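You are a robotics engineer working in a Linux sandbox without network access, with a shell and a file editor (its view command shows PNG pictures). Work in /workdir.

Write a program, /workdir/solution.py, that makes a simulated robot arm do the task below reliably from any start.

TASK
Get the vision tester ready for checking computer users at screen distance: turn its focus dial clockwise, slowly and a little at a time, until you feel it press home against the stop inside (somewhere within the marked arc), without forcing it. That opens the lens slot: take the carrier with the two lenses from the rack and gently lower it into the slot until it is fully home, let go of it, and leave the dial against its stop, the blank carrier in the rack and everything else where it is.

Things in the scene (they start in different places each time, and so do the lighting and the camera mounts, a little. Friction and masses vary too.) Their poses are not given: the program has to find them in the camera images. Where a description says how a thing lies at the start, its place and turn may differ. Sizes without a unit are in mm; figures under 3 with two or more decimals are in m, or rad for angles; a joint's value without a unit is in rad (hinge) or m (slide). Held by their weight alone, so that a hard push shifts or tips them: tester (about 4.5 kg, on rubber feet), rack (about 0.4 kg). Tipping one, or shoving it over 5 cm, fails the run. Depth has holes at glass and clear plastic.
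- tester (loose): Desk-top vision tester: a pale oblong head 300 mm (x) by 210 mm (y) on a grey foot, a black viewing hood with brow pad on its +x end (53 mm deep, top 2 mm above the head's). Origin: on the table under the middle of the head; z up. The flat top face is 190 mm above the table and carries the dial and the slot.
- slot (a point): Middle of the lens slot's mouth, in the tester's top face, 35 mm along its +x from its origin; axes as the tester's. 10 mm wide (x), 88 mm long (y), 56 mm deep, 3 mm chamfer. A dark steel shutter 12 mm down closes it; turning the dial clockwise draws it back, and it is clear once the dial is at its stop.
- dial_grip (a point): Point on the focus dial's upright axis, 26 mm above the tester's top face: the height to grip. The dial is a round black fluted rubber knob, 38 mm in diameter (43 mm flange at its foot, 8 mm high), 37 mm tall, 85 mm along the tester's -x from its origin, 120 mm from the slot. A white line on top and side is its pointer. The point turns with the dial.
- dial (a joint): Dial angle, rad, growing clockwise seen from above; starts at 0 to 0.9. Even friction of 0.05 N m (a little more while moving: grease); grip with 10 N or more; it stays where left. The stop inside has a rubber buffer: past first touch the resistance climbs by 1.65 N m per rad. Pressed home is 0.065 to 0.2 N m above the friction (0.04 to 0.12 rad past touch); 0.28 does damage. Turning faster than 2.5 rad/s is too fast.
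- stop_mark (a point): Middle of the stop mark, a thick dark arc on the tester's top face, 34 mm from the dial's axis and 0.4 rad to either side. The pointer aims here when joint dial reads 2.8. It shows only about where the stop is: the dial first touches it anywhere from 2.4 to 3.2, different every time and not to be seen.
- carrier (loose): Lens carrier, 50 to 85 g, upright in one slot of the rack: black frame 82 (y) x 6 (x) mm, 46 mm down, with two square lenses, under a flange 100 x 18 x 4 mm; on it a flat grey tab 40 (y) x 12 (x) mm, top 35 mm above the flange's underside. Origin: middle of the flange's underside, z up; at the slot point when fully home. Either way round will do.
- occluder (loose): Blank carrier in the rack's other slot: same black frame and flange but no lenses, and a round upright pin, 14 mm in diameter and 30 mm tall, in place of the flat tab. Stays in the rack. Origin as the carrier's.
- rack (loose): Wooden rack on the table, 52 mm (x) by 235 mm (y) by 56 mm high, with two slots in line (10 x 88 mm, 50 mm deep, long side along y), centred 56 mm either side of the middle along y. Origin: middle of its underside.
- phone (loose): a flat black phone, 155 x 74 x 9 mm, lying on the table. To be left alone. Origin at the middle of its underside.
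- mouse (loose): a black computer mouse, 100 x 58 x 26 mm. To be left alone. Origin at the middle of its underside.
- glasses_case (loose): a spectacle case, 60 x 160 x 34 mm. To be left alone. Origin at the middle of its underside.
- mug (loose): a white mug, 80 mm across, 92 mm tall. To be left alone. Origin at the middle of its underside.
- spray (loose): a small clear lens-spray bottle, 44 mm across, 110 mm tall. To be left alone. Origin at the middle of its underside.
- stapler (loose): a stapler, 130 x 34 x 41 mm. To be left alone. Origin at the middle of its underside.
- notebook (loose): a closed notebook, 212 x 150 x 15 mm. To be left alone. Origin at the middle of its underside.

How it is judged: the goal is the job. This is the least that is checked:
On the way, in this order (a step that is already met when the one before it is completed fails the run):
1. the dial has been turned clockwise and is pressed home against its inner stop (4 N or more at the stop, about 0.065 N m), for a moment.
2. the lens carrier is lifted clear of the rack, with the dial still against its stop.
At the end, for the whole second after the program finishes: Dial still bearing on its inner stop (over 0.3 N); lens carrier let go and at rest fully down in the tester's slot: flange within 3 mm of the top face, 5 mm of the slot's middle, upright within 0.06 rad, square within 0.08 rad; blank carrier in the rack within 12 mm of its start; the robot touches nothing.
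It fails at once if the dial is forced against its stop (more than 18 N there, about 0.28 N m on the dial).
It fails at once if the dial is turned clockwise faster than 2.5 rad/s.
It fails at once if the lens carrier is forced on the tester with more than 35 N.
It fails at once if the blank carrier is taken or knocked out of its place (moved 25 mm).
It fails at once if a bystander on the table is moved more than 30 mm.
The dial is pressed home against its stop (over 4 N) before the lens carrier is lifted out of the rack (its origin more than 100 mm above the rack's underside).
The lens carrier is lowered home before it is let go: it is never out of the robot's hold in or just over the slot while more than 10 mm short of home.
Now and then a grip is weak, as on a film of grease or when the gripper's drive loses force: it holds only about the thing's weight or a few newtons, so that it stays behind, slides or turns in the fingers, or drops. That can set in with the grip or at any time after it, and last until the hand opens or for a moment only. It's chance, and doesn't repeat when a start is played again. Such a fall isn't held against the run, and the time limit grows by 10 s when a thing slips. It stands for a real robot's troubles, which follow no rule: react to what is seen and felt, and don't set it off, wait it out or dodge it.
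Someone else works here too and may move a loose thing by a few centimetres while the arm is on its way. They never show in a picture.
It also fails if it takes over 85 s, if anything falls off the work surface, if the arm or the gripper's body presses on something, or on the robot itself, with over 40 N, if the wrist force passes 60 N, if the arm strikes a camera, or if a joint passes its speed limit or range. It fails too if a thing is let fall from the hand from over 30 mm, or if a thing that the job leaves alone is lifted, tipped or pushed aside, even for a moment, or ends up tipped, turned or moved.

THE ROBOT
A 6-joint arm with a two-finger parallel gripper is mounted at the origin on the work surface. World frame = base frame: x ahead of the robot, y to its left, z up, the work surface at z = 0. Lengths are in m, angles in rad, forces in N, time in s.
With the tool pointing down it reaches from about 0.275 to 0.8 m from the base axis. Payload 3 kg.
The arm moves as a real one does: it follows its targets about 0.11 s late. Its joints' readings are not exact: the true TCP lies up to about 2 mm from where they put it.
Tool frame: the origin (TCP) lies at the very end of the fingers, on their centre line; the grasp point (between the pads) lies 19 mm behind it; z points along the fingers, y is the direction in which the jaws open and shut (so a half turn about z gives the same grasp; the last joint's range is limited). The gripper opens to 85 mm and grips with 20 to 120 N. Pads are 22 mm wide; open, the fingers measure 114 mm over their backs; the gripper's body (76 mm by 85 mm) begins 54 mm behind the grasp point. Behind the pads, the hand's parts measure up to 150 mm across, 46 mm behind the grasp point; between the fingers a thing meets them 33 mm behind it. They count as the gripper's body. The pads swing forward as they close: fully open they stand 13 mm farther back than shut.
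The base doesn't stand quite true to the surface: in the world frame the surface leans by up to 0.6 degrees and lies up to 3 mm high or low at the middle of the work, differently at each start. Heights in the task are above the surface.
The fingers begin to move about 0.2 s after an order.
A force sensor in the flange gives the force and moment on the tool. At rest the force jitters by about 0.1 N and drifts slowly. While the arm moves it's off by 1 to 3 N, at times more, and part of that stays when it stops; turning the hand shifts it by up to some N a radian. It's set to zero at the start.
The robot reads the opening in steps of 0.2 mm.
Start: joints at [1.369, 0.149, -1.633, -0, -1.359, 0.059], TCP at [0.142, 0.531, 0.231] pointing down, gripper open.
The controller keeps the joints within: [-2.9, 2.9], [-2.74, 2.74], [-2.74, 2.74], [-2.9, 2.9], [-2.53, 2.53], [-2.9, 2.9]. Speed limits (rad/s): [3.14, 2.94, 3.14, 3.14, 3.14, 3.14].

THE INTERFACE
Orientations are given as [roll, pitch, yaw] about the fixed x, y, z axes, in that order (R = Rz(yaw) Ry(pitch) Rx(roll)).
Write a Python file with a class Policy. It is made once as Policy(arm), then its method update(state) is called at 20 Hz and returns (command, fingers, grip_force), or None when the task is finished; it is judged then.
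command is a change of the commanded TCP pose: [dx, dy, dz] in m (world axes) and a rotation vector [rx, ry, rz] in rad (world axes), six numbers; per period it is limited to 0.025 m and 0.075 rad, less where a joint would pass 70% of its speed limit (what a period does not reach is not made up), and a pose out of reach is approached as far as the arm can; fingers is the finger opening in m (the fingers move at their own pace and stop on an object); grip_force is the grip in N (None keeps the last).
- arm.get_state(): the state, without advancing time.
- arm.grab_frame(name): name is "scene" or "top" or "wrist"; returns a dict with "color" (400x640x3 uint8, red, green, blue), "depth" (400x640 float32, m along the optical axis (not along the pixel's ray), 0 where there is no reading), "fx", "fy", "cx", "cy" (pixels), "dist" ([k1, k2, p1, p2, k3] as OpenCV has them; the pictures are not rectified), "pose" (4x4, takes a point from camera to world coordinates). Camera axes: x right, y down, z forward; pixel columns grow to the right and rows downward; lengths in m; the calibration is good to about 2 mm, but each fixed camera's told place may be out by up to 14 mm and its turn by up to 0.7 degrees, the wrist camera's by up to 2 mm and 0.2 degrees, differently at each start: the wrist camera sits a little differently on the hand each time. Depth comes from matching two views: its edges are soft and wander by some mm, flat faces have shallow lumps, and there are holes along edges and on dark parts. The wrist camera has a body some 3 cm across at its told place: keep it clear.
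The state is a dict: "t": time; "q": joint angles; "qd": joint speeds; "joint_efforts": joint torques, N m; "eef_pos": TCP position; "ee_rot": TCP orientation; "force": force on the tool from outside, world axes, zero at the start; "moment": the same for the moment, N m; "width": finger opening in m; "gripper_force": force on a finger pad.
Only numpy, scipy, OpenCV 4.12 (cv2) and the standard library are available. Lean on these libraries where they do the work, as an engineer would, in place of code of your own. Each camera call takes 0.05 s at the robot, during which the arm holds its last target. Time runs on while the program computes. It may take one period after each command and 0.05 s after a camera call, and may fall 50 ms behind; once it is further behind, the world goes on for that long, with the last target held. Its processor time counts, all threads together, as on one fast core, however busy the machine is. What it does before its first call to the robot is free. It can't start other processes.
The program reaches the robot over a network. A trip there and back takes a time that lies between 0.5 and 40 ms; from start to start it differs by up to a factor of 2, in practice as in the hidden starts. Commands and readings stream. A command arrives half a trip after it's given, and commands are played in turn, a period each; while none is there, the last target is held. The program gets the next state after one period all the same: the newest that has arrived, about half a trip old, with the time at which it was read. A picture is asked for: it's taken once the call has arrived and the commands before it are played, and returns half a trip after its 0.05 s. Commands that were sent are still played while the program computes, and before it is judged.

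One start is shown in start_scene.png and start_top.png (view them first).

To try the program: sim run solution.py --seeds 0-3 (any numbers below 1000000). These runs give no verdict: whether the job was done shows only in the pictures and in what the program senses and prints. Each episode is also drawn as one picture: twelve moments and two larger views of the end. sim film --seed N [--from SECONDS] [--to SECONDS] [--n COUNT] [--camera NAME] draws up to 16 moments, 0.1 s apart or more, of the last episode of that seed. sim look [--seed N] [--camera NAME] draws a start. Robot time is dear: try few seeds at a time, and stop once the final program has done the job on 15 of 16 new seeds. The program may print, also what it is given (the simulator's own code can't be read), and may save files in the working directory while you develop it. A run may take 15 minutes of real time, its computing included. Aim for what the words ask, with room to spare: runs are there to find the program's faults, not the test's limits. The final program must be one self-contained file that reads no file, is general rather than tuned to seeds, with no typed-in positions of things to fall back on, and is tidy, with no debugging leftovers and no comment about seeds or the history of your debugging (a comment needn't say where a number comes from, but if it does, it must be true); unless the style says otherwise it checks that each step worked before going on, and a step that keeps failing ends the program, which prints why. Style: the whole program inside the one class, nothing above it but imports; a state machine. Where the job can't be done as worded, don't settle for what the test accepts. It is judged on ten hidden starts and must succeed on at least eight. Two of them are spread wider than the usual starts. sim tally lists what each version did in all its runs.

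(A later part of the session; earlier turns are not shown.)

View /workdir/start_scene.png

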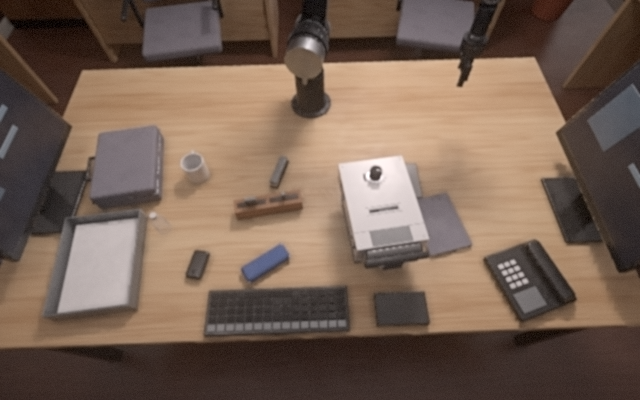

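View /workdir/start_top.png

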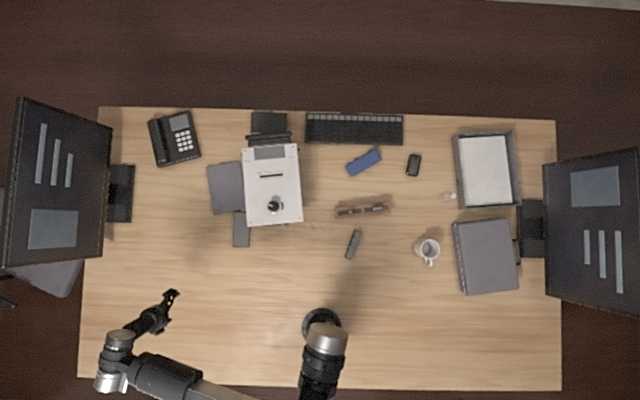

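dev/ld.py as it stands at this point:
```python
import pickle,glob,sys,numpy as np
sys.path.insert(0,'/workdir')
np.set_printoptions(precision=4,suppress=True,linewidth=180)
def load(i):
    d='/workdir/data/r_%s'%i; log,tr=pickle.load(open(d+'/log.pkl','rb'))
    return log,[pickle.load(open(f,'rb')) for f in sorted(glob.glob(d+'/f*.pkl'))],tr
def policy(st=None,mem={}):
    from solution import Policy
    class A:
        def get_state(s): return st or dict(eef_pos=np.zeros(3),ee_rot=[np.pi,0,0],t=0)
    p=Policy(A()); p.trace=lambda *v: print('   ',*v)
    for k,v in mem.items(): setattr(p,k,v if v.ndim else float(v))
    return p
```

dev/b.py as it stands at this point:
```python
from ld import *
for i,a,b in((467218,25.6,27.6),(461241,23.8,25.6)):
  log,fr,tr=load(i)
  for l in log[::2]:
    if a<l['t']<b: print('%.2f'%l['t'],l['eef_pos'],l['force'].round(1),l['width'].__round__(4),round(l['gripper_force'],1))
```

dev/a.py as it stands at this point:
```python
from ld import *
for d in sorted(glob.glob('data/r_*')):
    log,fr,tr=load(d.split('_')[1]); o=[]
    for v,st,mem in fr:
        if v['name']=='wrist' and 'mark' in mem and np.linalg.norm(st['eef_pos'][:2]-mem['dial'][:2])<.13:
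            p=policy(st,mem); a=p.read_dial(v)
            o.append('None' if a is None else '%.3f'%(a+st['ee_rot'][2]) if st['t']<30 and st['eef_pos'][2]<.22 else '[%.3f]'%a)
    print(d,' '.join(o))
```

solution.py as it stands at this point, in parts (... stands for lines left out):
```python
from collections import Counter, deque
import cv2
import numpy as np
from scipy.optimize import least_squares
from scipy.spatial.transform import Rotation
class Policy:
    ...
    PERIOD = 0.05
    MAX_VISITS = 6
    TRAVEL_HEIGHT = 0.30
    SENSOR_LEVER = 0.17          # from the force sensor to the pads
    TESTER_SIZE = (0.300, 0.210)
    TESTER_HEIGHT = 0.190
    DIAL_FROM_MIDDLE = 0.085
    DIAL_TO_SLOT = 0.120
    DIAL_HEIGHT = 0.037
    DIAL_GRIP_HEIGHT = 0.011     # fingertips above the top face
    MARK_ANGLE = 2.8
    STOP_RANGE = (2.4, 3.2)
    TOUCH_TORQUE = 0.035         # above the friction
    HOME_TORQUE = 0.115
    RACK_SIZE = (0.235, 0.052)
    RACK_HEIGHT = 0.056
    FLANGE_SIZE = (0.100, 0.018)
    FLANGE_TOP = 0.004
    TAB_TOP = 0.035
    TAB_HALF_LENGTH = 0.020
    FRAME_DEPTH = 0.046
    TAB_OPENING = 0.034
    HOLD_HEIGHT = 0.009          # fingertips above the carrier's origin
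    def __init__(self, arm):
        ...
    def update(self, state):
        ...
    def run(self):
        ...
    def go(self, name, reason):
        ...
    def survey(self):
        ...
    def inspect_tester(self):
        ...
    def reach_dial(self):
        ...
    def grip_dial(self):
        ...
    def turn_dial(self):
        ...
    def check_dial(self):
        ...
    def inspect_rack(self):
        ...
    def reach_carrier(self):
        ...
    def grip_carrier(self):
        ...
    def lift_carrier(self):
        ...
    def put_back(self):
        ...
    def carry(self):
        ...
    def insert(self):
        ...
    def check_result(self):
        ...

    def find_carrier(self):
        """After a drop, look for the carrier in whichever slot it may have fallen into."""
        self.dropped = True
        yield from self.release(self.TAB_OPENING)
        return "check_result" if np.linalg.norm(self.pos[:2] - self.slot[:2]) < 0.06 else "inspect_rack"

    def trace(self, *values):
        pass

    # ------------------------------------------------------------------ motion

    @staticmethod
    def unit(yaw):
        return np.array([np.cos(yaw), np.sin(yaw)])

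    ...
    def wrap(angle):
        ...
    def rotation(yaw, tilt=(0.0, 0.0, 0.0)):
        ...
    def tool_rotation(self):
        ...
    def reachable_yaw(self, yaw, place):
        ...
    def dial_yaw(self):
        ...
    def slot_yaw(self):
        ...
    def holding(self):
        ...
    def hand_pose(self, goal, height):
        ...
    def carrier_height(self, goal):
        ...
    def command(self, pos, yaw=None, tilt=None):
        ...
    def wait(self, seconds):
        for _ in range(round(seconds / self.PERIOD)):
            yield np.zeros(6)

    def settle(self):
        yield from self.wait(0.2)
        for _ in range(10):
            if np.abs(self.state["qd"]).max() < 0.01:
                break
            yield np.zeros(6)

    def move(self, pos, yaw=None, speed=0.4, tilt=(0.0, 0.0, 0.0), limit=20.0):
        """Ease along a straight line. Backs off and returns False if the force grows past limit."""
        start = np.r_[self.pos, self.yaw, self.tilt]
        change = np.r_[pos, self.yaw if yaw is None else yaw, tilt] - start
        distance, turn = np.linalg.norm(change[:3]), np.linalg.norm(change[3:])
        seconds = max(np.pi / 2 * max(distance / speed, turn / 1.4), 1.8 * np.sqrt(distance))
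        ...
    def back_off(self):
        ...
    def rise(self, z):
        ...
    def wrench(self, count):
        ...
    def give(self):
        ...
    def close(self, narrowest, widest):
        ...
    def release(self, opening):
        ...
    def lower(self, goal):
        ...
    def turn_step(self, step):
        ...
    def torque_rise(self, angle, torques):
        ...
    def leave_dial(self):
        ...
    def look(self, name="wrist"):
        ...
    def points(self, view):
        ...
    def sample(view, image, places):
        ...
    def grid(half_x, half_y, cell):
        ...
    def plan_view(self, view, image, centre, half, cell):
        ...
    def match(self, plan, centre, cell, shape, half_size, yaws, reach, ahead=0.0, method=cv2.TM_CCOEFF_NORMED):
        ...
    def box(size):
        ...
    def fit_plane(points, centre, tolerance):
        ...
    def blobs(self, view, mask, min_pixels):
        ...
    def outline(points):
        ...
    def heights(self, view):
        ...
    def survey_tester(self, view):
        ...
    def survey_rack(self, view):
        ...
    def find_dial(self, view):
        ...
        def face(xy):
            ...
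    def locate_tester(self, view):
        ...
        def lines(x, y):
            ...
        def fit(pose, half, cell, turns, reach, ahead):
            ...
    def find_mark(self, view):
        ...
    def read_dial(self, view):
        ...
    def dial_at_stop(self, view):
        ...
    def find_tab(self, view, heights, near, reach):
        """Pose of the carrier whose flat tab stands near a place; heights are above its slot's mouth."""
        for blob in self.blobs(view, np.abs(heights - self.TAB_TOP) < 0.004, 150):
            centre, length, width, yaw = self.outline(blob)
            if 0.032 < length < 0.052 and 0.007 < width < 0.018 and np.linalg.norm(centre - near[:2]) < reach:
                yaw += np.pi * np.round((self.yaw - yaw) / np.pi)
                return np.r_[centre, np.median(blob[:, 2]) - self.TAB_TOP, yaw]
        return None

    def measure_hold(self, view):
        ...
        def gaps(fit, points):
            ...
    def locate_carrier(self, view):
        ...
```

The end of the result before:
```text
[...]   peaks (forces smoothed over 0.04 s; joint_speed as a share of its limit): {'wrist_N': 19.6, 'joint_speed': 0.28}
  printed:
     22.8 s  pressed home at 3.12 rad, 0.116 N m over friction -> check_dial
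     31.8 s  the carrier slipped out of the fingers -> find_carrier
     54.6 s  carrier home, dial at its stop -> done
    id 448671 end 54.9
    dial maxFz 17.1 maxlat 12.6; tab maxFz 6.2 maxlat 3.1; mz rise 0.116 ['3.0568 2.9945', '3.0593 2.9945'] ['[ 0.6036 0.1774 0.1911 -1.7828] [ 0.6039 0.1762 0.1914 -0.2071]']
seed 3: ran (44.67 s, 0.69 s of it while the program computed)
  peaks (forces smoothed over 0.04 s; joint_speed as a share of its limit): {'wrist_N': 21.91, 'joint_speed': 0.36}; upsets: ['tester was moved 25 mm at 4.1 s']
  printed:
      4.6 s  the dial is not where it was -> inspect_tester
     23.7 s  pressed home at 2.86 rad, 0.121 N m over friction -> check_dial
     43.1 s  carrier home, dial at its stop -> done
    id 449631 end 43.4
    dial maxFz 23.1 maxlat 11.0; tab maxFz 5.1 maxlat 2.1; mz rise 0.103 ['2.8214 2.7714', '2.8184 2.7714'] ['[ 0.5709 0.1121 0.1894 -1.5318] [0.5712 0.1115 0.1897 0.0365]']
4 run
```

```bash
cd /workdir; cat > dev/b.py <<'E'
from ld import *
for i in (443837,448671,449631):
    log,fr,tr=load(i); L=[l for l in log if .009<l['width']<.013 and l['eef_pos'][2]<.115]
    print(i,'max lateral in rack mm',max(np.linalg.norm((l['eef_pos']-L[0]['eef_pos'])[:2]) for l in L[:45])*1e3)
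E
python3 dev/b.py; python3 - <<'E'
import re
s=open('solution.py').read()
def sub(a,b):
    global s
    assert s.count(a)==1,(a,s.count(a)); s=s.replace(a,b)
sub('''                break
            yield np.zeros(6)

    def move''','''                break
            yield np.zeros(6)
        # What the controller could not reach is not made up, so carry on from where the arm is.
        if np.linalg.norm(self.state["eef_pos"] - self.pos) > 0.008:
            self.pos = np.array(self.state["eef_pos"], float)
            self.yaw += self.wrap(self.state["ee_rot"][2] - self.yaw)
            self.tilt = (self.tool_rotation() * self.rotation(self.yaw).inv()).as_rotvec()

    def move''')
sub('''            if 0.032 < length < 0.052 and 0.007 < width < 0.018 and np.linalg.norm(centre - near[:2]) < reach:
                yaw += np.pi * np.round((self.yaw - yaw) / np.pi)
                return np.r_[centre, np.median(blob[:, 2]) - self.TAB_TOP, yaw]
''','''            if not (0.032 < length < 0.052 and 0.007 < width < 0.018 and np.linalg.norm(centre - near[:2]) < reach):
                continue
            yaw += np.pi * np.round((self.yaw - yaw) / np.pi)
            pose = np.r_[centre, np.median(blob[:, 2]) - self.TAB_TOP, yaw]
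            along = np.r_[-45:-24, 25:46][None, :, None] / 1000 * np.r_[self.unit(yaw), 0]
            flange = self.sample(view, np.float32(heights), pose[:3] + [0, 0, self.FLANGE_TOP] + along)
            if np.mean(np.abs(flange - self.FLANGE_TOP) < 0.003) > 0.25:
                return pose
''')
sub('''"""Pose of the carrier whose flat tab stands near a place; heights''','''"""Pose of the carrier near a place: a flat tab on a flange. Heights''')
open('dev/traced.py','w').write(s)
s=s.replace("    def trace(self, *values):\n        pass\n\n","")
s=re.sub(r"^ *self\.trace\(.*\n","",s,flags=re.M)
open('solution.py','w').write(s)
E
cat > dev/a.py <<'E'
from ld import *
for d in sorted(glob.glob('data/r_*')):
    log,fr,tr=load(d.split('_')[1]); o=[]
    for v,st,mem in fr:
        if v['name']=='wrist' and st['eef_pos'][1]<-.08 and st['width']>.03:
            p=policy(st,mem); o.append(p.locate_carrier(v))
    v,st,mem=fr[-1]; p=policy(st,mem); o.append(p.find_tab(v,p.points(v)[...,2]-p.slot[2],p.slot,.005))
    print(d,o)
E
python3 dev/a.py; cat solution.py
```

```text
443837 max lateral in rack mm 2.5705693651376165
448671 max lateral in rack mm 2.8690464241480194
449631 max lateral in rack mm 2.467528729363853
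data/r_441343 [True, True, True, array([ 0.5709,  0.1397,  0.1879, -1.503 ])]
data/r_443308 [True, True, True, array([ 0.4997,  0.237 ,  0.192 , -1.722 ])]
data/r_443837 [True, True, True, array([ 0.5969,  0.1401,  0.1902, -1.3579])]
data/r_443910 [True, True, True, array([ 0.6253,  0.1941,  0.1937, -1.6743])]
data/r_446157 [True, True, True, array([ 0.5436,  0.1019,  0.1905, -1.5439])]
data/r_448404 [True, True, True, array([ 0.6435,  0.1922,  0.1948, -1.7964])]
data/r_448671 [True, True, True, True, True, True, array([ 0.6036,  0.1774,  0.1911, -1.7828])]
data/r_449631 [True, True, True, array([ 0.5709,  0.1121,  0.1894, -1.5318])]
data/r_453570 [True, True, True, array([ 0.5537,  0.1621,  0.1947, -1.4803])]
data/r_460264 [True, True, True, array([ 0.5967,  0.1804,  0.1946, -1.7987])]
data/r_460518 [True, True, True, array([ 0.636 ,  0.1522,  0.1909, -1.7824])]
data/r_461241 [True, True, True, True, True, array([ 0.5278,  0.121 ,  0.1917, -1.5671])]
data/r_466672 [True, True, True, array([ 0.6041,  0.0576,  0.1909, -1.8076])]
data/r_467218 [True, True, True, True, True, array([ 0.5458,  0.1723,  0.1942, -1.6377])]
data/r_478897 [True, True, True, array([ 0.6221,  0.1294,  0.1916, -1.714 ])]
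data/r_480431 [True, True, True, array([ 0.6367,  0.1833,  0.191 , -1.7803])]
from collections import Counter, deque

import cv2
import numpy as np
from scipy.optimize import least_squares
from scipy.spatial.transform import Rotation


class Policy:
    """Turns the tester's dial to its stop, then moves the lens carrier from the rack to the slot.

    A state machine. Each state is a generator method that yields one command per period and
    returns the name of the next state. Poses on the table are (x, y, z, yaw) arrays.
    """

    PERIOD = 0.05
    MAX_VISITS = 6
    TRAVEL_HEIGHT = 0.30
    SENSOR_LEVER = 0.17          # from the force sensor to the pads

    TESTER_SIZE = (0.300, 0.210)
    TESTER_HEIGHT = 0.190
    DIAL_FROM_MIDDLE = 0.085
    DIAL_TO_SLOT = 0.120
    DIAL_HEIGHT = 0.037
    DIAL_GRIP_HEIGHT = 0.011     # fingertips above the top face
    MARK_ANGLE = 2.8
    STOP_RANGE = (2.4, 3.2)
    TOUCH_TORQUE = 0.035         # above the friction
    HOME_TORQUE = 0.115

    RACK_SIZE = (0.235, 0.052)
    RACK_HEIGHT = 0.056
    FLANGE_SIZE = (0.100, 0.018)
    FLANGE_TOP = 0.004
    TAB_TOP = 0.035
    TAB_HALF_LENGTH = 0.020
    FRAME_DEPTH = 0.046
    TAB_OPENING = 0.034
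    HOLD_HEIGHT = 0.009          # fingertips above the carrier's origin

    def __init__(self, arm):
        cv2.setNumThreads(1)
        self.arm = arm
        self.state = arm.get_state()
        self.pos = np.array(self.state["eef_pos"], float)
        self.yaw = float(self.state["ee_rot"][2])
        self.tilt = (self.tool_rotation() * self.rotation(self.yaw).inv()).as_rotvec()
        self.fingers, self.grip = 0.085, 20.0
        self.park = np.r_[self.pos[:2], self.TRAVEL_HEIGHT, self.yaw]
        self.rays = {}
        self.dial = self.slot = self.rack = self.carrier = None
        self.mark = None             # direction of the stop mark in the tester's frame
        self.felt = []               # (dial angle, joint effort, wrist moment) after each step
        self.touch_angle = None      # dial angle at which the stop was first felt
        self.hold = None             # the carrier's origin and pitch in the tool frame
        self.zero = None             # wrist force and moment just before a contact
        self.dial_home = False
        self.dropped = False
        self.reason = ""
        self.machine = self.run()

    def update(self, state):
        self.state = state
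        command = next(self.machine, None)
        return None if command is None else (command, self.fingers, self.grip)

    # ------------------------------------------------------------------ state machine

    def run(self):
        visits = Counter()
        name = "survey"
        while name not in ("done", "failed"):
            visits[name] += 1
            if visits[name] > self.MAX_VISITS:
                name = self.go("failed", f"{name} keeps failing: {self.reason}")
            else:
                name = yield from getattr(self, name)()
        yield from self.wait(0.1)

    def go(self, name, reason):
        self.reason = reason
        print(f"{self.state['t']:5.1f} s  {reason} -> {name}")
        return name

    def survey(self):
        """Find the tester and the rack roughly from above, with the arm out of the way."""
        yield from self.rise(self.TRAVEL_HEIGHT)
        yield from self.move(self.park[:3], self.park[3])
        view = self.look("top")
        self.rack = self.survey_rack(view)
        if not self.dial_home:
            self.dial = self.survey_tester(view)
        if self.dial is None or self.rack is None:
            return self.go("survey", "tester or rack not seen from above")
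        return "inspect_rack" if self.dial_home else "inspect_tester"

    def inspect_tester(self):
        """Read the dial, the slot and the stop mark with the wrist camera right over the dial."""
        yield from self.rise(self.dial[2] + 0.06)
        yaw = self.dial_yaw()
        eye = self.dial[:2] - 0.06 * self.unit(yaw)
        yield from self.move([*eye, self.TRAVEL_HEIGHT], yaw)
        yield from self.settle()
        view = self.look()
        if not self.locate_tester(view):
            return self.go("survey", "dial and slot not seen from the wrist")
        if np.linalg.norm(view["pose"][:2, 3] - self.dial[:2]) > 0.04:
            return self.go("inspect_tester", "the tester is not where it was")
        self.mark = self.find_mark(view)
        if self.mark is None:
            return self.go("inspect_tester", "stop mark not seen")
        return "reach_dial"

    def reach_dial(self):
        """Bring the open fingers down around the dial, looking again on the way."""
        self.fingers = 0.085
        for height, speed in ((0.050, 0.25), (self.DIAL_GRIP_HEIGHT, 0.08)):
            if not (yield from self.move(self.dial[:3] + [0, 0, height], self.dial_yaw(), speed, limit=15)):
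                return self.go("inspect_tester", "touched something on the way to the dial")
            yield from self.settle()
            top, _ = self.find_dial(self.look())
            if top is None or np.linalg.norm(top - self.dial[:2]) > 0.004:
                if top is not None:
                    self.dial[:2] = top
                return self.go("inspect_tester", "the dial is not where it was")
        return "grip_dial"

    def grip_dial(self):
        self.zero = yield from self.wrench(4)
        self.grip = 20.0
        if not (yield from self.close(0.033, 0.044)):
            yield from self.leave_dial()
            return self.go("reach_dial", "the fingers did not close on the dial")
        for _ in range(8):
            yield self.command(self.pos + self.give())
        return "turn_dial"

    def turn_dial(self):
        """Turn clockwise step by step, feeling the torque and watching the pointer after each."""
        angle = self.read_dial(self.look())
        if angle is None:
            yield from self.leave_dial()
            return self.go("reach_dial", "pointer not seen")
        lead, rise = angle + self.yaw, 0.0
        while rise < self.HOME_TORQUE:
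            if angle > self.STOP_RANGE[1] + 0.25 or self.state["q"][5] > 2.75:
                yield from self.leave_dial()
                return self.go("reach_dial", "no stop felt within this turn")
            if rise > self.TOUCH_TORQUE:
                step = 0.02
            else:
                self.touch_angle = angle
                step = np.clip(self.STOP_RANGE[0] - 0.1 - (lead - self.yaw), 0.05, 0.2)
            torques = yield from self.turn_step(step)
            before, angle = angle, self.read_dial(self.look())
            if angle is None:
                angle = before + step
            if lead - self.yaw - angle > 0.13:
                yield from self.leave_dial()
                return self.go("reach_dial", "the dial slips in the fingers")
            if angle - before > step / 2:
                self.felt.append(np.r_[angle, torques])
            rise = self.torque_rise(angle, torques)
        yield from self.leave_dial()
        if angle < self.STOP_RANGE[0] - 0.1:
            return self.go("reach_dial", f"the dial resists at {angle:.2f} rad, short of the mark")
        return self.go("check_dial", f"pressed home at {angle:.2f} rad, {rise:.3f} N m over friction")

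    def check_dial(self):
        """On release the buffer pushes the dial back a little, but not off the stop."""
        yield from self.settle()
        view = self.look()
        self.locate_tester(view)
        if not self.dial_at_stop(view):
            return self.go("reach_dial", "the dial did not stay at its stop")
        self.dial_home = True
        return "inspect_rack"

    def inspect_rack(self):
        """Tell the lens carrier from the blank, with the camera on the side away from the tester."""
        yield from self.rise(self.TRAVEL_HEIGHT - 0.03)
        away = self.unit(self.rack[3]) @ (self.rack[:2] - self.slot[:2]) > 0
        self.rack[3] = self.reachable_yaw(self.rack[3] + (0 if away else np.pi), self.rack)
        eye = self.rack[:2] - 0.02 * self.unit(self.rack[3])
        yield from self.move([*eye, self.TRAVEL_HEIGHT - 0.03], self.rack[3])
        yield from self.settle()
        if self.locate_carrier(self.look()):
            return "reach_carrier"
        if self.dropped:
            return self.go("failed", "the carrier fell and is not standing in the rack; it cannot be picked up lying")
        return self.go("survey", "lens carrier not seen in the rack")

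    def reach_carrier(self):
        """Bring the fingers down on either side of the tab, looking again on the way."""
        self.fingers = self.TAB_OPENING
        for height, speed in ((0.050, 0.3), (self.HOLD_HEIGHT, 0.08)):
            goal = self.carrier.copy()
            if self.pos[2] > goal[2] + 0.1:
                yield from self.move([*goal[:2], self.pos[2] - 0.03], goal[3])
            if not (yield from self.move(goal[:3] + [0, 0, height], goal[3], speed, limit=8)):
                return self.go("inspect_rack", "touched something on the way to the carrier")
            yield from self.settle()
            seen = self.locate_carrier(self.look())
            if not seen or np.linalg.norm(self.carrier[:2] - goal[:2]) > 0.004:
                yield from self.rise(goal[2] + 0.05)
                return self.go("reach_carrier" if seen else "inspect_rack", "the carrier is not where it was")
        return "grip_carrier"

    def grip_carrier(self):
        self.grip = 30.0
        if not (yield from self.close(0.009, 0.016)):
            yield from self.release(self.TAB_OPENING)
            yield from self.rise(self.carrier[2] + 0.05)
            return self.go("reach_carrier", "the fingers did not close on the tab")
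        return "lift_carrier"

    def lift_carrier(self):
        """Draw the carrier out of the rack in two stages, checking that it comes with the hand."""
        self.hold = np.array([0.0, 0.0, self.HOLD_HEIGHT, 0.0])
        if not self.measure_hold(self.look()):
            yield from self.release(self.TAB_OPENING)
            return self.go("inspect_rack", "the carrier is not in the hand")
        first, start = self.hold.copy(), self.pos.copy()
        for height, speed in ((0.012, 0.015), (self.FRAME_DEPTH + 0.008, 0.08)):
            if not (yield from self.move(start + [0, 0, height], speed=speed, limit=15)):
                return self.go("put_back", "the carrier sticks in the rack")
            yield from self.settle()
            if not self.measure_hold(self.look()):
                return self.go("find_carrier", "the carrier slipped out of the fingers")
            if np.linalg.norm(self.hold[:3] - first[:3]) > 0.003 or abs(self.hold[3] - first[3]) > 0.05:
                return self.go("put_back", "the carrier slides in the fingers")
            if self.state["gripper_force"] < self.grip / 4:
                return self.go("put_back", "the grip has gone weak")
        return "carry"

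    def put_back(self):
        """Set the carrier down in the rack again for a fresh grip."""
        outcome = "home"
        if self.carrier_height(self.carrier) > 0.003:
            outcome = yield from self.lower(self.carrier)
        if outcome == "lost":
            return self.go("find_carrier", "the carrier slipped out of the fingers")
        if outcome == "blocked":
            return self.go("carry", "the carrier does not go back into the rack")
        yield from self.release(self.TAB_OPENING)
        yield from self.rise(self.carrier[2] + 0.05)
        return "reach_carrier"

    def carry(self):
        """Take the carrier to a place beside the slot from which the camera sees slot and dial."""
        clear = self.slot[2] + self.FRAME_DEPTH + self.hold[2] + 0.02
        far = np.linalg.norm(self.pos[:2] - self.slot[:2]) > 0.06
        yield from self.rise(clear + self.DIAL_HEIGHT * far)
        beside = self.slot[:2] - 0.042 * self.unit(self.slot[3]) - 0.01 * self.unit(self.slot_yaw())
        if self.holding():
            yield from self.move([*beside, self.pos[2]], self.slot_yaw(), 0.3, self.tilt)
            yield from self.settle()
        view = self.look()
        if not self.measure_hold(view):
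            return self.go("find_carrier", "the carrier slipped out of the fingers")
        if not self.locate_tester(view):
            top, _ = self.find_dial(view)
            if top is not None:
                self.slot[:2] += top - self.dial[:2]
                self.dial[:2] = top
            return self.go("carry", "slot not seen")
        return "insert"

    def insert(self):
        """Line the carrier up over the slot, lower it home and let go."""
        goal = np.r_[self.slot[:3], self.slot_yaw()]
        pos, tilt = self.hand_pose(goal, self.FRAME_DEPTH + 0.008)
        yield from self.move([*pos[:2], max(pos[2], self.pos[2] - 0.015)], goal[3], 0.15, tilt)
        yield from self.move(pos, goal[3], 0.08, tilt, limit=6)
        yield from self.settle()
        view = self.look()
        if not self.measure_hold(view):
            return self.go("find_carrier", "the carrier slipped out of the fingers")
        dial, _ = self.find_dial(view)
        if dial is not None and np.linalg.norm(dial - self.dial[:2]) > 0.005:
            return self.go("carry", "the tester is not where it was")
        outcome = yield from self.lower(goal)
        if outcome == "lost":
            return self.go("find_carrier", "the carrier slipped out of the fingers")
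        if outcome == "blocked":
            return self.go("carry", "the carrier does not go into the slot")
        yield from self.release(self.TAB_OPENING)
        return "check_result"
< truncated lines 309-517 >
...f.arm.grab_frame(name), name=name)

    def points(self, view):
        """World point of every pixel; NaN where there is no depth."""
        if "points" not in view:
            if view["name"] not in self.rays:
                rows, columns = view["depth"].shape
                pixels = np.dstack(np.meshgrid(np.arange(columns), np.arange(rows))).astype(np.float32)
                matrix = np.array([[view["fx"], 0, view["cx"]], [0, view["fy"], view["cy"]], [0, 0, 1]])
                flat = cv2.undistortPoints(pixels.reshape(-1, 1, 2), matrix, np.array(view["dist"]))
                self.rays[view["name"]] = cv2.convertPointsToHomogeneous(flat).reshape(rows, columns, 3)
            depth = np.where(view["depth"] > 0, view["depth"], np.float32(np.nan))
            view["points"] = cv2.transform(self.rays[view["name"]] * depth[..., None], view["pose"][:3])
        return view["points"]

    @staticmethod
    def sample(view, image, places):
        """The image's values at a grid of world points."""
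        local = (places - view["pose"][:3, 3]) @ view["pose"][:3, :3]
        x, y = local[..., 0] / local[..., 2], local[..., 1] / local[..., 2]
        k1, k2, p1, p2, k3 = view["dist"]
        r2 = x * x + y * y
        radial = 1 + r2 * (k1 + r2 * (k2 + r2 * k3))
        u = view["fx"] * (x * radial + 2 * p1 * x * y + p2 * (r2 + 2 * x * x)) + view["cx"]
        v = view["fy"] * (y * radial + 2 * p2 * x * y + p1 * (r2 + 2 * y * y)) + view["cy"]
        return cv2.remap(image, u.astype(np.float32), v.astype(np.float32), cv2.INTER_LINEAR)

    @staticmethod
    def grid(half_x, half_y, cell):
        nx, ny = round(half_x / cell), round(half_y / cell)
        return np.meshgrid(np.arange(-nx, nx + 1) * cell, np.arange(-ny, ny + 1) * cell)

    def plan_view(self, view, image, centre, half, cell):
        """The image rectified onto the level plane through centre: columns along x, rows along y."""
        x, y = self.grid(half, half, cell)
        return self.sample(view, image, np.dstack([x, y, 0 * x]) + centre[:3])

    def match(self, plan, centre, cell, shape, half_size, yaws, reach, ahead=0.0, method=cv2.TM_CCOEFF_NORMED):
        """Best (pose, score) of a template shape(x, y) in a plan view around centre.

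        At each yaw it is sought within reach of the place that lies ahead of centre."""
        template = shape(*self.grid(*half_size, cell)).astype(np.float32)
        margin = round(reach / cell)
        size = np.array(template.shape[::-1]) + 2 * margin
        middle = (np.array(plan.shape[::-1]) - 1) / 2
        best = None, -np.inf
        for yaw in yaws:
            turn = np.c_[self.unit(yaw), self.unit(yaw + np.pi / 2)]
            corner = middle + turn @ ([ahead / cell, 0] - (size - 1) / 2)
            turned = cv2.warpAffine(np.float32(plan), np.c_[turn, corner], tuple(size),
                                    flags=cv2.INTER_LINEAR | cv2.WARP_INVERSE_MAP)
            _, score, _, place = cv2.minMaxLoc(cv2.matchTemplate(turned, template, method))
            if score > best[1]:
                xy = centre[:2] + turn @ ([ahead, 0] + (np.array(place) - margin) * cell)
                best = np.array([*xy, centre[2], yaw]), score
        return best

    @staticmethod
    def box(size):
        return lambda x, y: (np.abs(x) <= size[0] / 2) & (np.abs(y) <= size[1] / 2)

    @staticmethod
    def fit_plane(points, centre, tolerance):
        """Slopes along x and y, and height at centre, of the plane most of the points lie on."""
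        terms = np.c_[points[:, :2] - centre[:2], np.ones(len(points))]
        plane = np.array([0.0, 0.0, np.median(points[:, 2])])
        for band in (4 * tolerance, 2 * tolerance, tolerance):
            near = np.abs(terms @ plane - points[:, 2]) < band
            plane = np.linalg.lstsq(terms[near], points[near, 2], rcond=None)[0]
        return plane

    def blobs(self, view, mask, min_pixels):
        """World points of each connected part of a mask."""
        count, labels, stats, _ = cv2.connectedComponentsWithStats(mask.astype(np.uint8))
        points, labels = self.points(view)[mask], labels[mask]
        return [points[labels == i] for i in range(1, count) if stats[i, cv2.CC_STAT_AREA] >= min_pixels]

    @staticmethod
    def outline(points):
        """Centre, length, width and yaw of the smallest rectangle around the points."""
        centre, (a, b), degrees = cv2.minAreaRect(np.float32(points[:, :2] * 1000))
        return np.array(centre) / 1000, max(a, b) / 1000, min(a, b) / 1000, np.radians(degrees + 90 * (b > a))

    def heights(self, view):
        """Height of every pixel above the table."""
        points = self.points(view)
        some = points[::4, ::4].reshape(-1, 3)
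        plane = self.fit_plane(some[np.abs(some[:, 2]) < 0.03], np.zeros(2), 0.003)
        return points[..., 2] - points[..., :2] @ np.float32(plane[:2]) - np.float32(plane[2])

    def survey_tester(self, view):
        """Rough pose of the dial's foot: the pale part of a face of the tester's height and size."""
        face = np.abs(self.heights(view) - self.TESTER_HEIGHT) < 0.012
        grey = cv2.cvtColor(view["color"], cv2.COLOR_RGB2GRAY)
        for blob in self.blobs(view, face, 2000):
            centre, length, width, yaw = self.outline(blob)
            if abs(width - self.TESTER_SIZE[1]) < 0.03 and 0.27 < length < 0.39:
                shade = self.sample(view, grey, blob[None, :30000])[0]
                pale = blob[:30000][shade > 0.75 * np.percentile(shade, 75)]
                if (centre - pale[:, :2].mean(axis=0)) @ self.unit(yaw) < 0:
                    yaw += np.pi
                rear = np.percentile((blob[:, :2] - centre) @ self.unit(yaw), 0.5)
                along = rear + self.TESTER_SIZE[0] / 2 - self.DIAL_FROM_MIDDLE
                return np.array([*(centre + along * self.unit(yaw)), np.median(blob[:, 2]), self.wrap(yaw)])
        return None

    def survey_rack(self, view):
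        """Rough pose of the rack's top: a free-standing block of its height and size. Yaw is lengthwise."""
        heights = self.heights(view)
        block = np.float32((heights > self.RACK_HEIGHT - 0.008) & (heights < self.RACK_HEIGHT + 0.04))
        below, reach, cell = np.r_[view["pose"][:2, 3], self.RACK_HEIGHT], 0.55, 0.006
        plan = self.plan_view(view, block, below, reach + 0.15, cell)
        half_size = np.array(self.RACK_SIZE) / 2 + 0.016
        pose, score = self.match(plan, below, cell, self.box(self.RACK_SIZE), half_size,
                                 np.arange(0, np.pi, 0.08), reach)
        return pose if score > 0.6 else None

    def find_dial(self, view):
        """Middle of the dial's top (None if not seen), and the top face's height as a function of place."""
        points = self.points(view)
        some = points[::3, ::3].reshape(-1, 3)
        middle = self.dial[:2] + self.DIAL_FROM_MIDDLE * self.unit(self.dial[3])
        some = some[(np.abs(some[:, 2] - self.dial[2]) < 0.02) & (np.linalg.norm(some[:, :2] - middle, axis=1) < 0.16)]
        if len(some) < 1000:
            return None, None
        plane = self.fit_plane(some, middle, 0.002)

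        def face(xy):
            return plane[2] + (xy - middle) @ plane[:2]

        top = np.abs(points[..., 2] - face(points[..., :2]) - self.DIAL_HEIGHT) < 0.003
        tops = [centre for centre, length, width, _ in map(self.outline, self.blobs(view, top, 800))
                if 0.031 < width <= length < 0.048 and np.linalg.norm(centre - self.dial[:2]) < 0.09]
        return (tops[0] if len(tops) == 1 else None), face

    def locate_tester(self, view):
        """Update the dial and the slot; the slot is placed by the two lines printed beside it."""
        top, face = self.find_dial(view)
        if top is None:
            return False
        grey = cv2.cvtColor(view["color"], cv2.COLOR_RGB2GRAY).astype(np.float32)
        points = self.points(view)
        hidden = cv2.dilate(np.uint8(points[..., 2] - face(points[..., :2]) > 0.01), np.ones((7, 7)))
        clear = np.float32(hidden == 0)

        def lines(x, y):
            weight = np.clip(1.3 - np.abs(np.abs(x) - 0.013) / 0.001, 0, 1) * (np.abs(y) <= 0.054)
            return weight / weight.sum()

        def fit(pose, half, cell, turns, reach, ahead):
            # Thin dark strokes count +1, bare face -1, and what the hand hides counts nothing.
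            plan = self.plan_view(view, grey, pose, half, cell)
            paper = cv2.morphologyEx(plan, cv2.MORPH_CLOSE, np.ones((2 * round(0.002 / cell) + 1,) * 2))
            ink = np.clip((1 - (plan + 1) / (paper + 1)) / 0.15 - 1, -1, 1)
            ink *= self.plan_view(view, clear, pose, half, cell)
            return self.match(ink, pose, cell, lines, (0.015, 0.055), pose[3] + turns, reach, ahead, cv2.TM_CCORR)

        dial = np.r_[top, face(top), self.dial[3]]
        slot, _ = fit(dial, 0.16, 0.001, np.linspace(-0.3, 0.3, 31), 0.003, self.DIAL_TO_SLOT)
        slot[2] = face(slot[:2])
        slot, score = fit(slot, 0.065, 0.0005, np.linspace(-0.02, 0.02, 9), 0.002, 0.0)
        dial = slot[:2] - self.DIAL_TO_SLOT * self.unit(slot[3])
        if score < 0.15 or np.linalg.norm(dial - top) > 0.005:
            return False
        self.slot = slot
        self.dial = np.r_[(top + dial) / 2, face(top), slot[3]]
        return True

    def find_mark(self, view):
        """Direction of the stop mark from the dial's axis, in the tester's frame."""
        directions = np.linspace(0, 2 * np.pi, 314, endpoint=False)
        radius, turn = np.meshgrid([0.033, 0.034, 0.035], directions + self.dial[3])
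        ring = np.dstack([radius * np.cos(turn), radius * np.sin(turn), 0 * turn]) + self.dial[:3]
        shade = self.sample(view, cv2.cvtColor(view["color"], cv2.COLOR_RGB2GRAY), ring).mean(axis=1)
        arc = np.mean([np.roll(shade, k) for k in range(-20, 21)], axis=0)
        return directions[arc.argmin()] if arc.min() < 0.6 * np.median(shade) else None

    def read_dial(self, view):
        """The dial's angle, from the white pointer on its top."""
        grey = np.log(cv2.cvtColor(view["color"], cv2.COLOR_RGB2GRAY) + np.float32(25))
        plan = self.plan_view(view, grey, self.dial[:3] + [0, 0, self.DIAL_HEIGHT], 0.024, 0.0004)
        stroke = cv2.morphologyEx(cv2.GaussianBlur(plan, (0, 0), 1), cv2.MORPH_TOPHAT, np.ones((17, 17)))
        x, y = self.grid(0.024, 0.024, 0.0004)
        _, contrast, _, peak = cv2.minMaxLoc(stroke, np.uint8(np.hypot(x, y) < 0.009))
        _, labels = cv2.connectedComponents(np.uint8((stroke > contrast / 2) & (np.hypot(x, y) < 0.0235)))
        line = labels == labels[peak[::-1]]
        _, length, width, _ = self.outline(np.c_[x[line], y[line]])
        if contrast < 0.2 or length < 0.012 or width > 0.0055:
            return None
        dx, dy, x0, y0 = cv2.fitLine(np.float32(np.c_[x[line], y[line]]), cv2.DIST_L2, 0, 0.01, 0.01).ravel()
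        pointer = np.arctan2(dy, dx) + np.pi * (dx * x0 + dy * y0 < 0)
        return (self.MARK_ANGLE + self.dial[3] + self.mark - pointer + 1.4) % (2 * np.pi) - 1.4

    def dial_at_stop(self, view):
        angle = self.read_dial(view)
        return angle is not None and angle > self.touch_angle - 0.025

    def find_tab(self, view, heights, near, reach):
        """Pose of the carrier near a place: a flat tab on a flange. Heights are above its slot's mouth."""
        for blob in self.blobs(view, np.abs(heights - self.TAB_TOP) < 0.004, 150):
            centre, length, width, yaw = self.outline(blob)
            if not (0.032 < length < 0.052 and 0.007 < width < 0.018 and np.linalg.norm(centre - near[:2]) < reach):
                continue
            yaw += np.pi * np.round((self.yaw - yaw) / np.pi)
            pose = np.r_[centre, np.median(blob[:, 2]) - self.TAB_TOP, yaw]
            along = np.r_[-45:-24, 25:46][None, :, None] / 1000 * np.r_[self.unit(yaw), 0]
            flange = self.sample(view, np.float32(heights), pose[:3] + [0, 0, self.FLANGE_TOP] + along)
            if np.mean(np.abs(flange - self.FLANGE_TOP) < 0.003) > 0.25:
                return pose
        return None

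    def measure_hold(self, view):
        """Update the carrier's origin and pitch in the tool frame by fitting its side profile to the depth.

        Returns False if the carrier is no longer in the hand."""
        if not self.holding():
            return False
        local = (self.points(view)[::2].reshape(-1, 3) - self.state["eef_pos"]) @ self.tool_rotation().as_matrix()
        local = local[np.all(np.abs(local - [0.02, 0, 0]) < [0.055, 0.014, 0.042], axis=1)]
        profile = local[np.abs(local[:, 1] - self.hold[1]) < 0.003]
        if len(profile) < 200:
            return False
        profile = profile[::len(profile) // 200]

        def gaps(fit, points):
            """Distances to the tab's top, the tab's end and the flange's top."""
            x, z = points[:, 0] - fit[0], points[:, 2] - fit[1]
            along = x * np.cos(fit[2]) - z * np.sin(fit[2])
            up = -x * np.sin(fit[2]) - z * np.cos(fit[2])
            tab, end = self.TAB_HALF_LENGTH, self.FLANGE_SIZE[0] / 2
            return np.array([np.hypot(along - np.clip(along, -tab, tab), up - self.TAB_TOP),
                             np.hypot(along - tab, up - np.clip(up, self.FLANGE_TOP, self.TAB_TOP)),
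                             np.hypot(along - np.clip(along, tab, end), up - self.FLANGE_TOP)])

        guesses = [self.hold[[0, 2, 3]]] + [(0, z, pitch) for pitch in (0, 0.3, -0.3) for z in (0.012, 0.028)]
        for guess in guesses:
            fit = least_squares(lambda f: gaps(f, profile).min(axis=0), guess, loss="cauchy", f_scale=0.001,
                                x_scale=[0.001, 0.001, 0.03], max_nfev=20).x
            close = gaps(fit, profile) < 0.0012
            if close.any(axis=0).mean() > 0.55 and close.sum(axis=1).min() > 12:
                flange = local[gaps(fit, local)[2] < 0.0015]
                self.hold = np.array([fit[0], np.percentile(flange[:, 1], [4, 96]).mean(), fit[1], fit[2]])
                return True
        return np.all(np.abs(profile - [0, 0, -0.018]) < [0.015, 0.01, 0.018], axis=1).sum() > 10

    def locate_carrier(self, view):
        """Update the lens carrier: the flat tab tells it from the blank, its flange gives the place."""
        pose = self.find_tab(view, self.heights(view) - self.RACK_HEIGHT, self.rack, 0.13)
        if pose is None:
            return False
        pose[2] += self.FLANGE_TOP
        colourless = 255 - cv2.cvtColor(cv2.GaussianBlur(view["color"], (0, 0), 1), cv2.COLOR_RGB2HSV)[..., 1]
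        plan = self.plan_view(view, colourless, pose, 0.07, 0.0005)
        pose, score = self.match(plan, pose, 0.0005, self.box(self.FLANGE_SIZE), (0.055, 0.014),
                                 pose[3] + np.linspace(-0.09, 0.09, 13), 0.005)
        if score < 0.4:
            return False
        self.carrier = pose - [0, 0, self.FLANGE_TOP, 0]
        return True
```

```bash
cd /workdir; rm -f pics/film_*; sim run solution.py --seeds 1000-1007 | grep -v drawn; sim run solution.py --seeds 1008-1015 | grep -v drawn; sim tally | tail -3; cat > dev/ends.py <<'E'
import glob,cv2,numpy as np,sys
fs=sorted(glob.glob('/workdir/pics/film_*.png'),key=lambda f:int(f.split('_')[-1][:-4]))[-16:]
ims=[]
for f in fs:
    im=cv2.imread(f); a=im[760:1060,200:600]; b=cv2.resize(im[790:1010,760:1080],None,fx=300/220,fy=300/220); t=cv2.resize(np.hstack([a,b]),(640,230)); cv2.putText(t,f.split('_')[-1][:-4],(4,20),0,.7,(0,0,255),2); ims.append(t)
while len(ims)%3: ims.append(ims[0]*0)
cv2.imwrite('/workdir/pics/ends.png',np.vstack([np.hstack(ims[i:i+3]) for i in range(0,len(ims),3)]))
E
python3 dev/ends.py
```

View /workdir/pics/ends.png

```text
seed 1000: ran (46.07 s, 0.5 s of it while the program computed)
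  peaks (forces smoothed over 0.04 s; joint_speed as a share of its limit): {'wrist_N': 21.12, 'joint_speed': 0.36}; upsets: ['tester was moved 30 mm at 4.0 s']
  printed:
      4.7 s  the dial is not where it was -> inspect_tester
     21.8 s  pressed home at 2.93 rad, 0.117 N m over friction -> check_dial
     44.5 s  carrier home, dial at its stop -> done
seed 1001: ran (45.72 s, 0.47 s of it while the program computed)
  peaks (forces smoothed over 0.04 s; joint_speed as a share of its limit): {'wrist_N': 24.4, 'joint_speed': 0.39}
  printed:
     21.4 s  pressed home at 2.72 rad, 0.135 N m over friction -> check_dial
     44.1 s  carrier home, dial at its stop -> done
seed 1002: ran (45.95 s, 0.47 s of it while the program computed)
  peaks (forces smoothed over 0.04 s; joint_speed as a share of its limit): {'wrist_N': 27.34, 'joint_speed': 0.34}
  printed:
     21.8 s  pressed home at 2.98 rad, 0.122 N m over friction -> check_dial
     44.4 s  carrier home, dial at its stop -> done
seed 1003: ran (47.89 s, 0.63 s of it while the program computed)
  peaks (forces smoothed over 0.04 s; joint_speed as a share of its limit): {'wrist_N': 26.51, 'joint_speed': 0.37}; upsets: ['tester was moved 34 mm at 4.1 s']
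  printed:
      4.5 s  the dial is not where it was -> inspect_tester
     24.6 s  pressed home at 3.11 rad, 0.134 N m over friction -> check_dial
     46.3 s  carrier home, dial at its stop -> done
seed 1004: ran (48.81 s, 0.47 s of it while the program computed)
  peaks (forces smoothed over 0.04 s; joint_speed as a share of its limit): {'wrist_N': 46.24, 'joint_speed': 0.35}; upsets: ['tester was moved 32 mm at 4.6 s']
  printed:
      4.8 s  touched something on the way to the dial -> inspect_tester
      6.0 s  the tester is not where it was -> inspect_tester
     25.4 s  pressed home at 3.22 rad, 0.116 N m over friction -> check_dial
     47.2 s  carrier home, dial at its stop -> done
seed 1005: ran (48.04 s, 0.35 s of it while the program computed)
  peaks (forces smoothed over 0.04 s; joint_speed as a share of its limit): {'wrist_N': 19.85, 'joint_speed': 0.36}
  printed:
     23.1 s  pressed home at 3.31 rad, 0.136 N m over friction -> check_dial
     46.5 s  carrier home, dial at its stop -> done
seed 1006: ran (46.24 s, 0.45 s of it while the program computed)
  peaks (forces smoothed over 0.04 s; joint_speed as a share of its limit): {'wrist_N': 22.22, 'joint_speed': 0.3}; upsets: ['tester was moved 27 mm at 4.4 s']
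  printed:
      4.7 s  the dial is not where it was -> inspect_tester
     22.2 s  pressed home at 2.80 rad, 0.122 N m over friction -> check_dial
     44.7 s  carrier home, dial at its stop -> done
seed 1007: ran (50.75 s, 0.48 s of it while the program computed)
  peaks (forces smoothed over 0.04 s; joint_speed as a share of its limit): {'wrist_N': 17.99, 'joint_speed': 0.28}; upsets: ['tester was moved 19 mm at 3.5 s']
  printed:
      3.9 s  the dial is not where it was -> inspect_tester
     25.6 s  pressed home at 3.22 rad, 0.119 N m over friction -> check_dial
     49.2 s  carrier home, dial at its stop -> done
8 run
seed 1008: ran (50.0 s, 0.59 s of it while the program computed)
  peaks (forces smoothed over 0.04 s; joint_speed as a share of its limit): {'wrist_N': 24.38, 'joint_speed': 0.27}; upsets: ['tester was moved 19 mm at 3.8 s']
  printed:
      4.1 s  the dial is not where it was -> inspect_tester
     25.2 s  pressed home at 3.23 rad, 0.133 N m over friction -> check_dial
     48.4 s  carrier home, dial at its stop -> done
seed 1009: ran (48.95 s, 0.55 s of it while the program computed)
  peaks (forces smoothed over 0.04 s; joint_speed as a share of its limit): {'wrist_N': 27.15, 'joint_speed': 0.34}; upsets: ['tester was moved 32 mm at 4.8 s']
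  printed:
      5.5 s  the dial is not where it was -> inspect_tester
      6.8 s  the tester is not where it was -> inspect_tester
     25.2 s  pressed home at 3.03 rad, 0.123 N m over friction -> check_dial
     47.4 s  carrier home, dial at its stop -> done
seed 1010: ran (45.82 s, 0.49 s of it while the program computed)
  peaks (forces smoothed over 0.04 s; joint_speed as a share of its limit): {'wrist_N': 24.2, 'joint_speed': 0.41}
  printed:
     22.6 s  pressed home at 3.16 rad, 0.140 N m over friction -> check_dial
     44.2 s  carrier home, dial at its stop -> done
seed 1011: ran (48.98 s, 0.68 s of it while the program computed)
  peaks (forces smoothed over 0.04 s; joint_speed as a share of its limit): {'wrist_N': 25.78, 'joint_speed': 0.3}; upsets: ['tester was moved 32 mm at 5.1 s']
  printed:
      5.4 s  the dial is not where it was -> inspect_tester
      6.6 s  the tester is not where it was -> inspect_tester
     26.6 s  pressed home at 3.05 rad, 0.136 N m over friction -> check_dial
     47.4 s  carrier home, dial at its stop -> done
seed 1012: ran (45.19 s, 0.3 s of it while the program computed)
  peaks (forces smoothed over 0.04 s; joint_speed as a share of its limit): {'wrist_N': 21.62, 'joint_speed': 0.39}
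  printed:
     23.0 s  pressed home at 3.05 rad, 0.117 N m over friction -> check_dial
     43.6 s  carrier home, dial at its stop -> done
seed 1013: stopped at 5.15 s: the force at the wrist passed 60 N (5.15 s, 0.1 s of it while the program computed)
  peaks (forces smoothed over 0.04 s; joint_speed as a share of its limit): {'wrist_N': 64.55, 'joint_speed': 0.35}; upsets: ['tester was moved 30 mm at 5.1 s']
seed 1014: ran (43.31 s, 0.36 s of it while the program computed)
  peaks (forces smoothed over 0.04 s; joint_speed as a share of its limit): {'wrist_N': 18.5, 'joint_speed': 0.4}
  printed:
     19.1 s  pressed home at 2.71 rad, 0.130 N m over friction -> check_dial
     41.7 s  carrier home, dial at its stop -> done
seed 1015: ran (49.47 s, 0.42 s of it while the program computed)
  peaks (forces smoothed over 0.04 s; joint_speed as a share of its limit): {'wrist_N': 30.88, 'joint_speed': 0.4}; upsets: ['tester was moved 29 mm at 4.6 s']
  printed:
      5.1 s  the dial is not where it was -> inspect_tester
     21.3 s  pressed home at 2.66 rad, 0.123 N m over friction -> check_dial
     28.7 s  the carrier slides in the fingers -> put_back
     47.9 s  carrier home, dial at its stop -> done
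8 run
version 7, dev/_run.py: 12 runs, on seeds 12-23; peak wrist force 29 N, highest fall 0 mm, largest shift of a thing to be left alone 2 mm
version 8, dev/_run.py: 4 runs, on seeds 0-3; peak wrist force 22 N, highest fall 12 mm, largest shift of a thing to be left alone 2 mm
version 9, solution.py as it stands: 16 runs, on seeds 1000-1015; peak wrist force 64 N, highest fall 0 mm, largest shift of a thing to be left alone 3 mm
```

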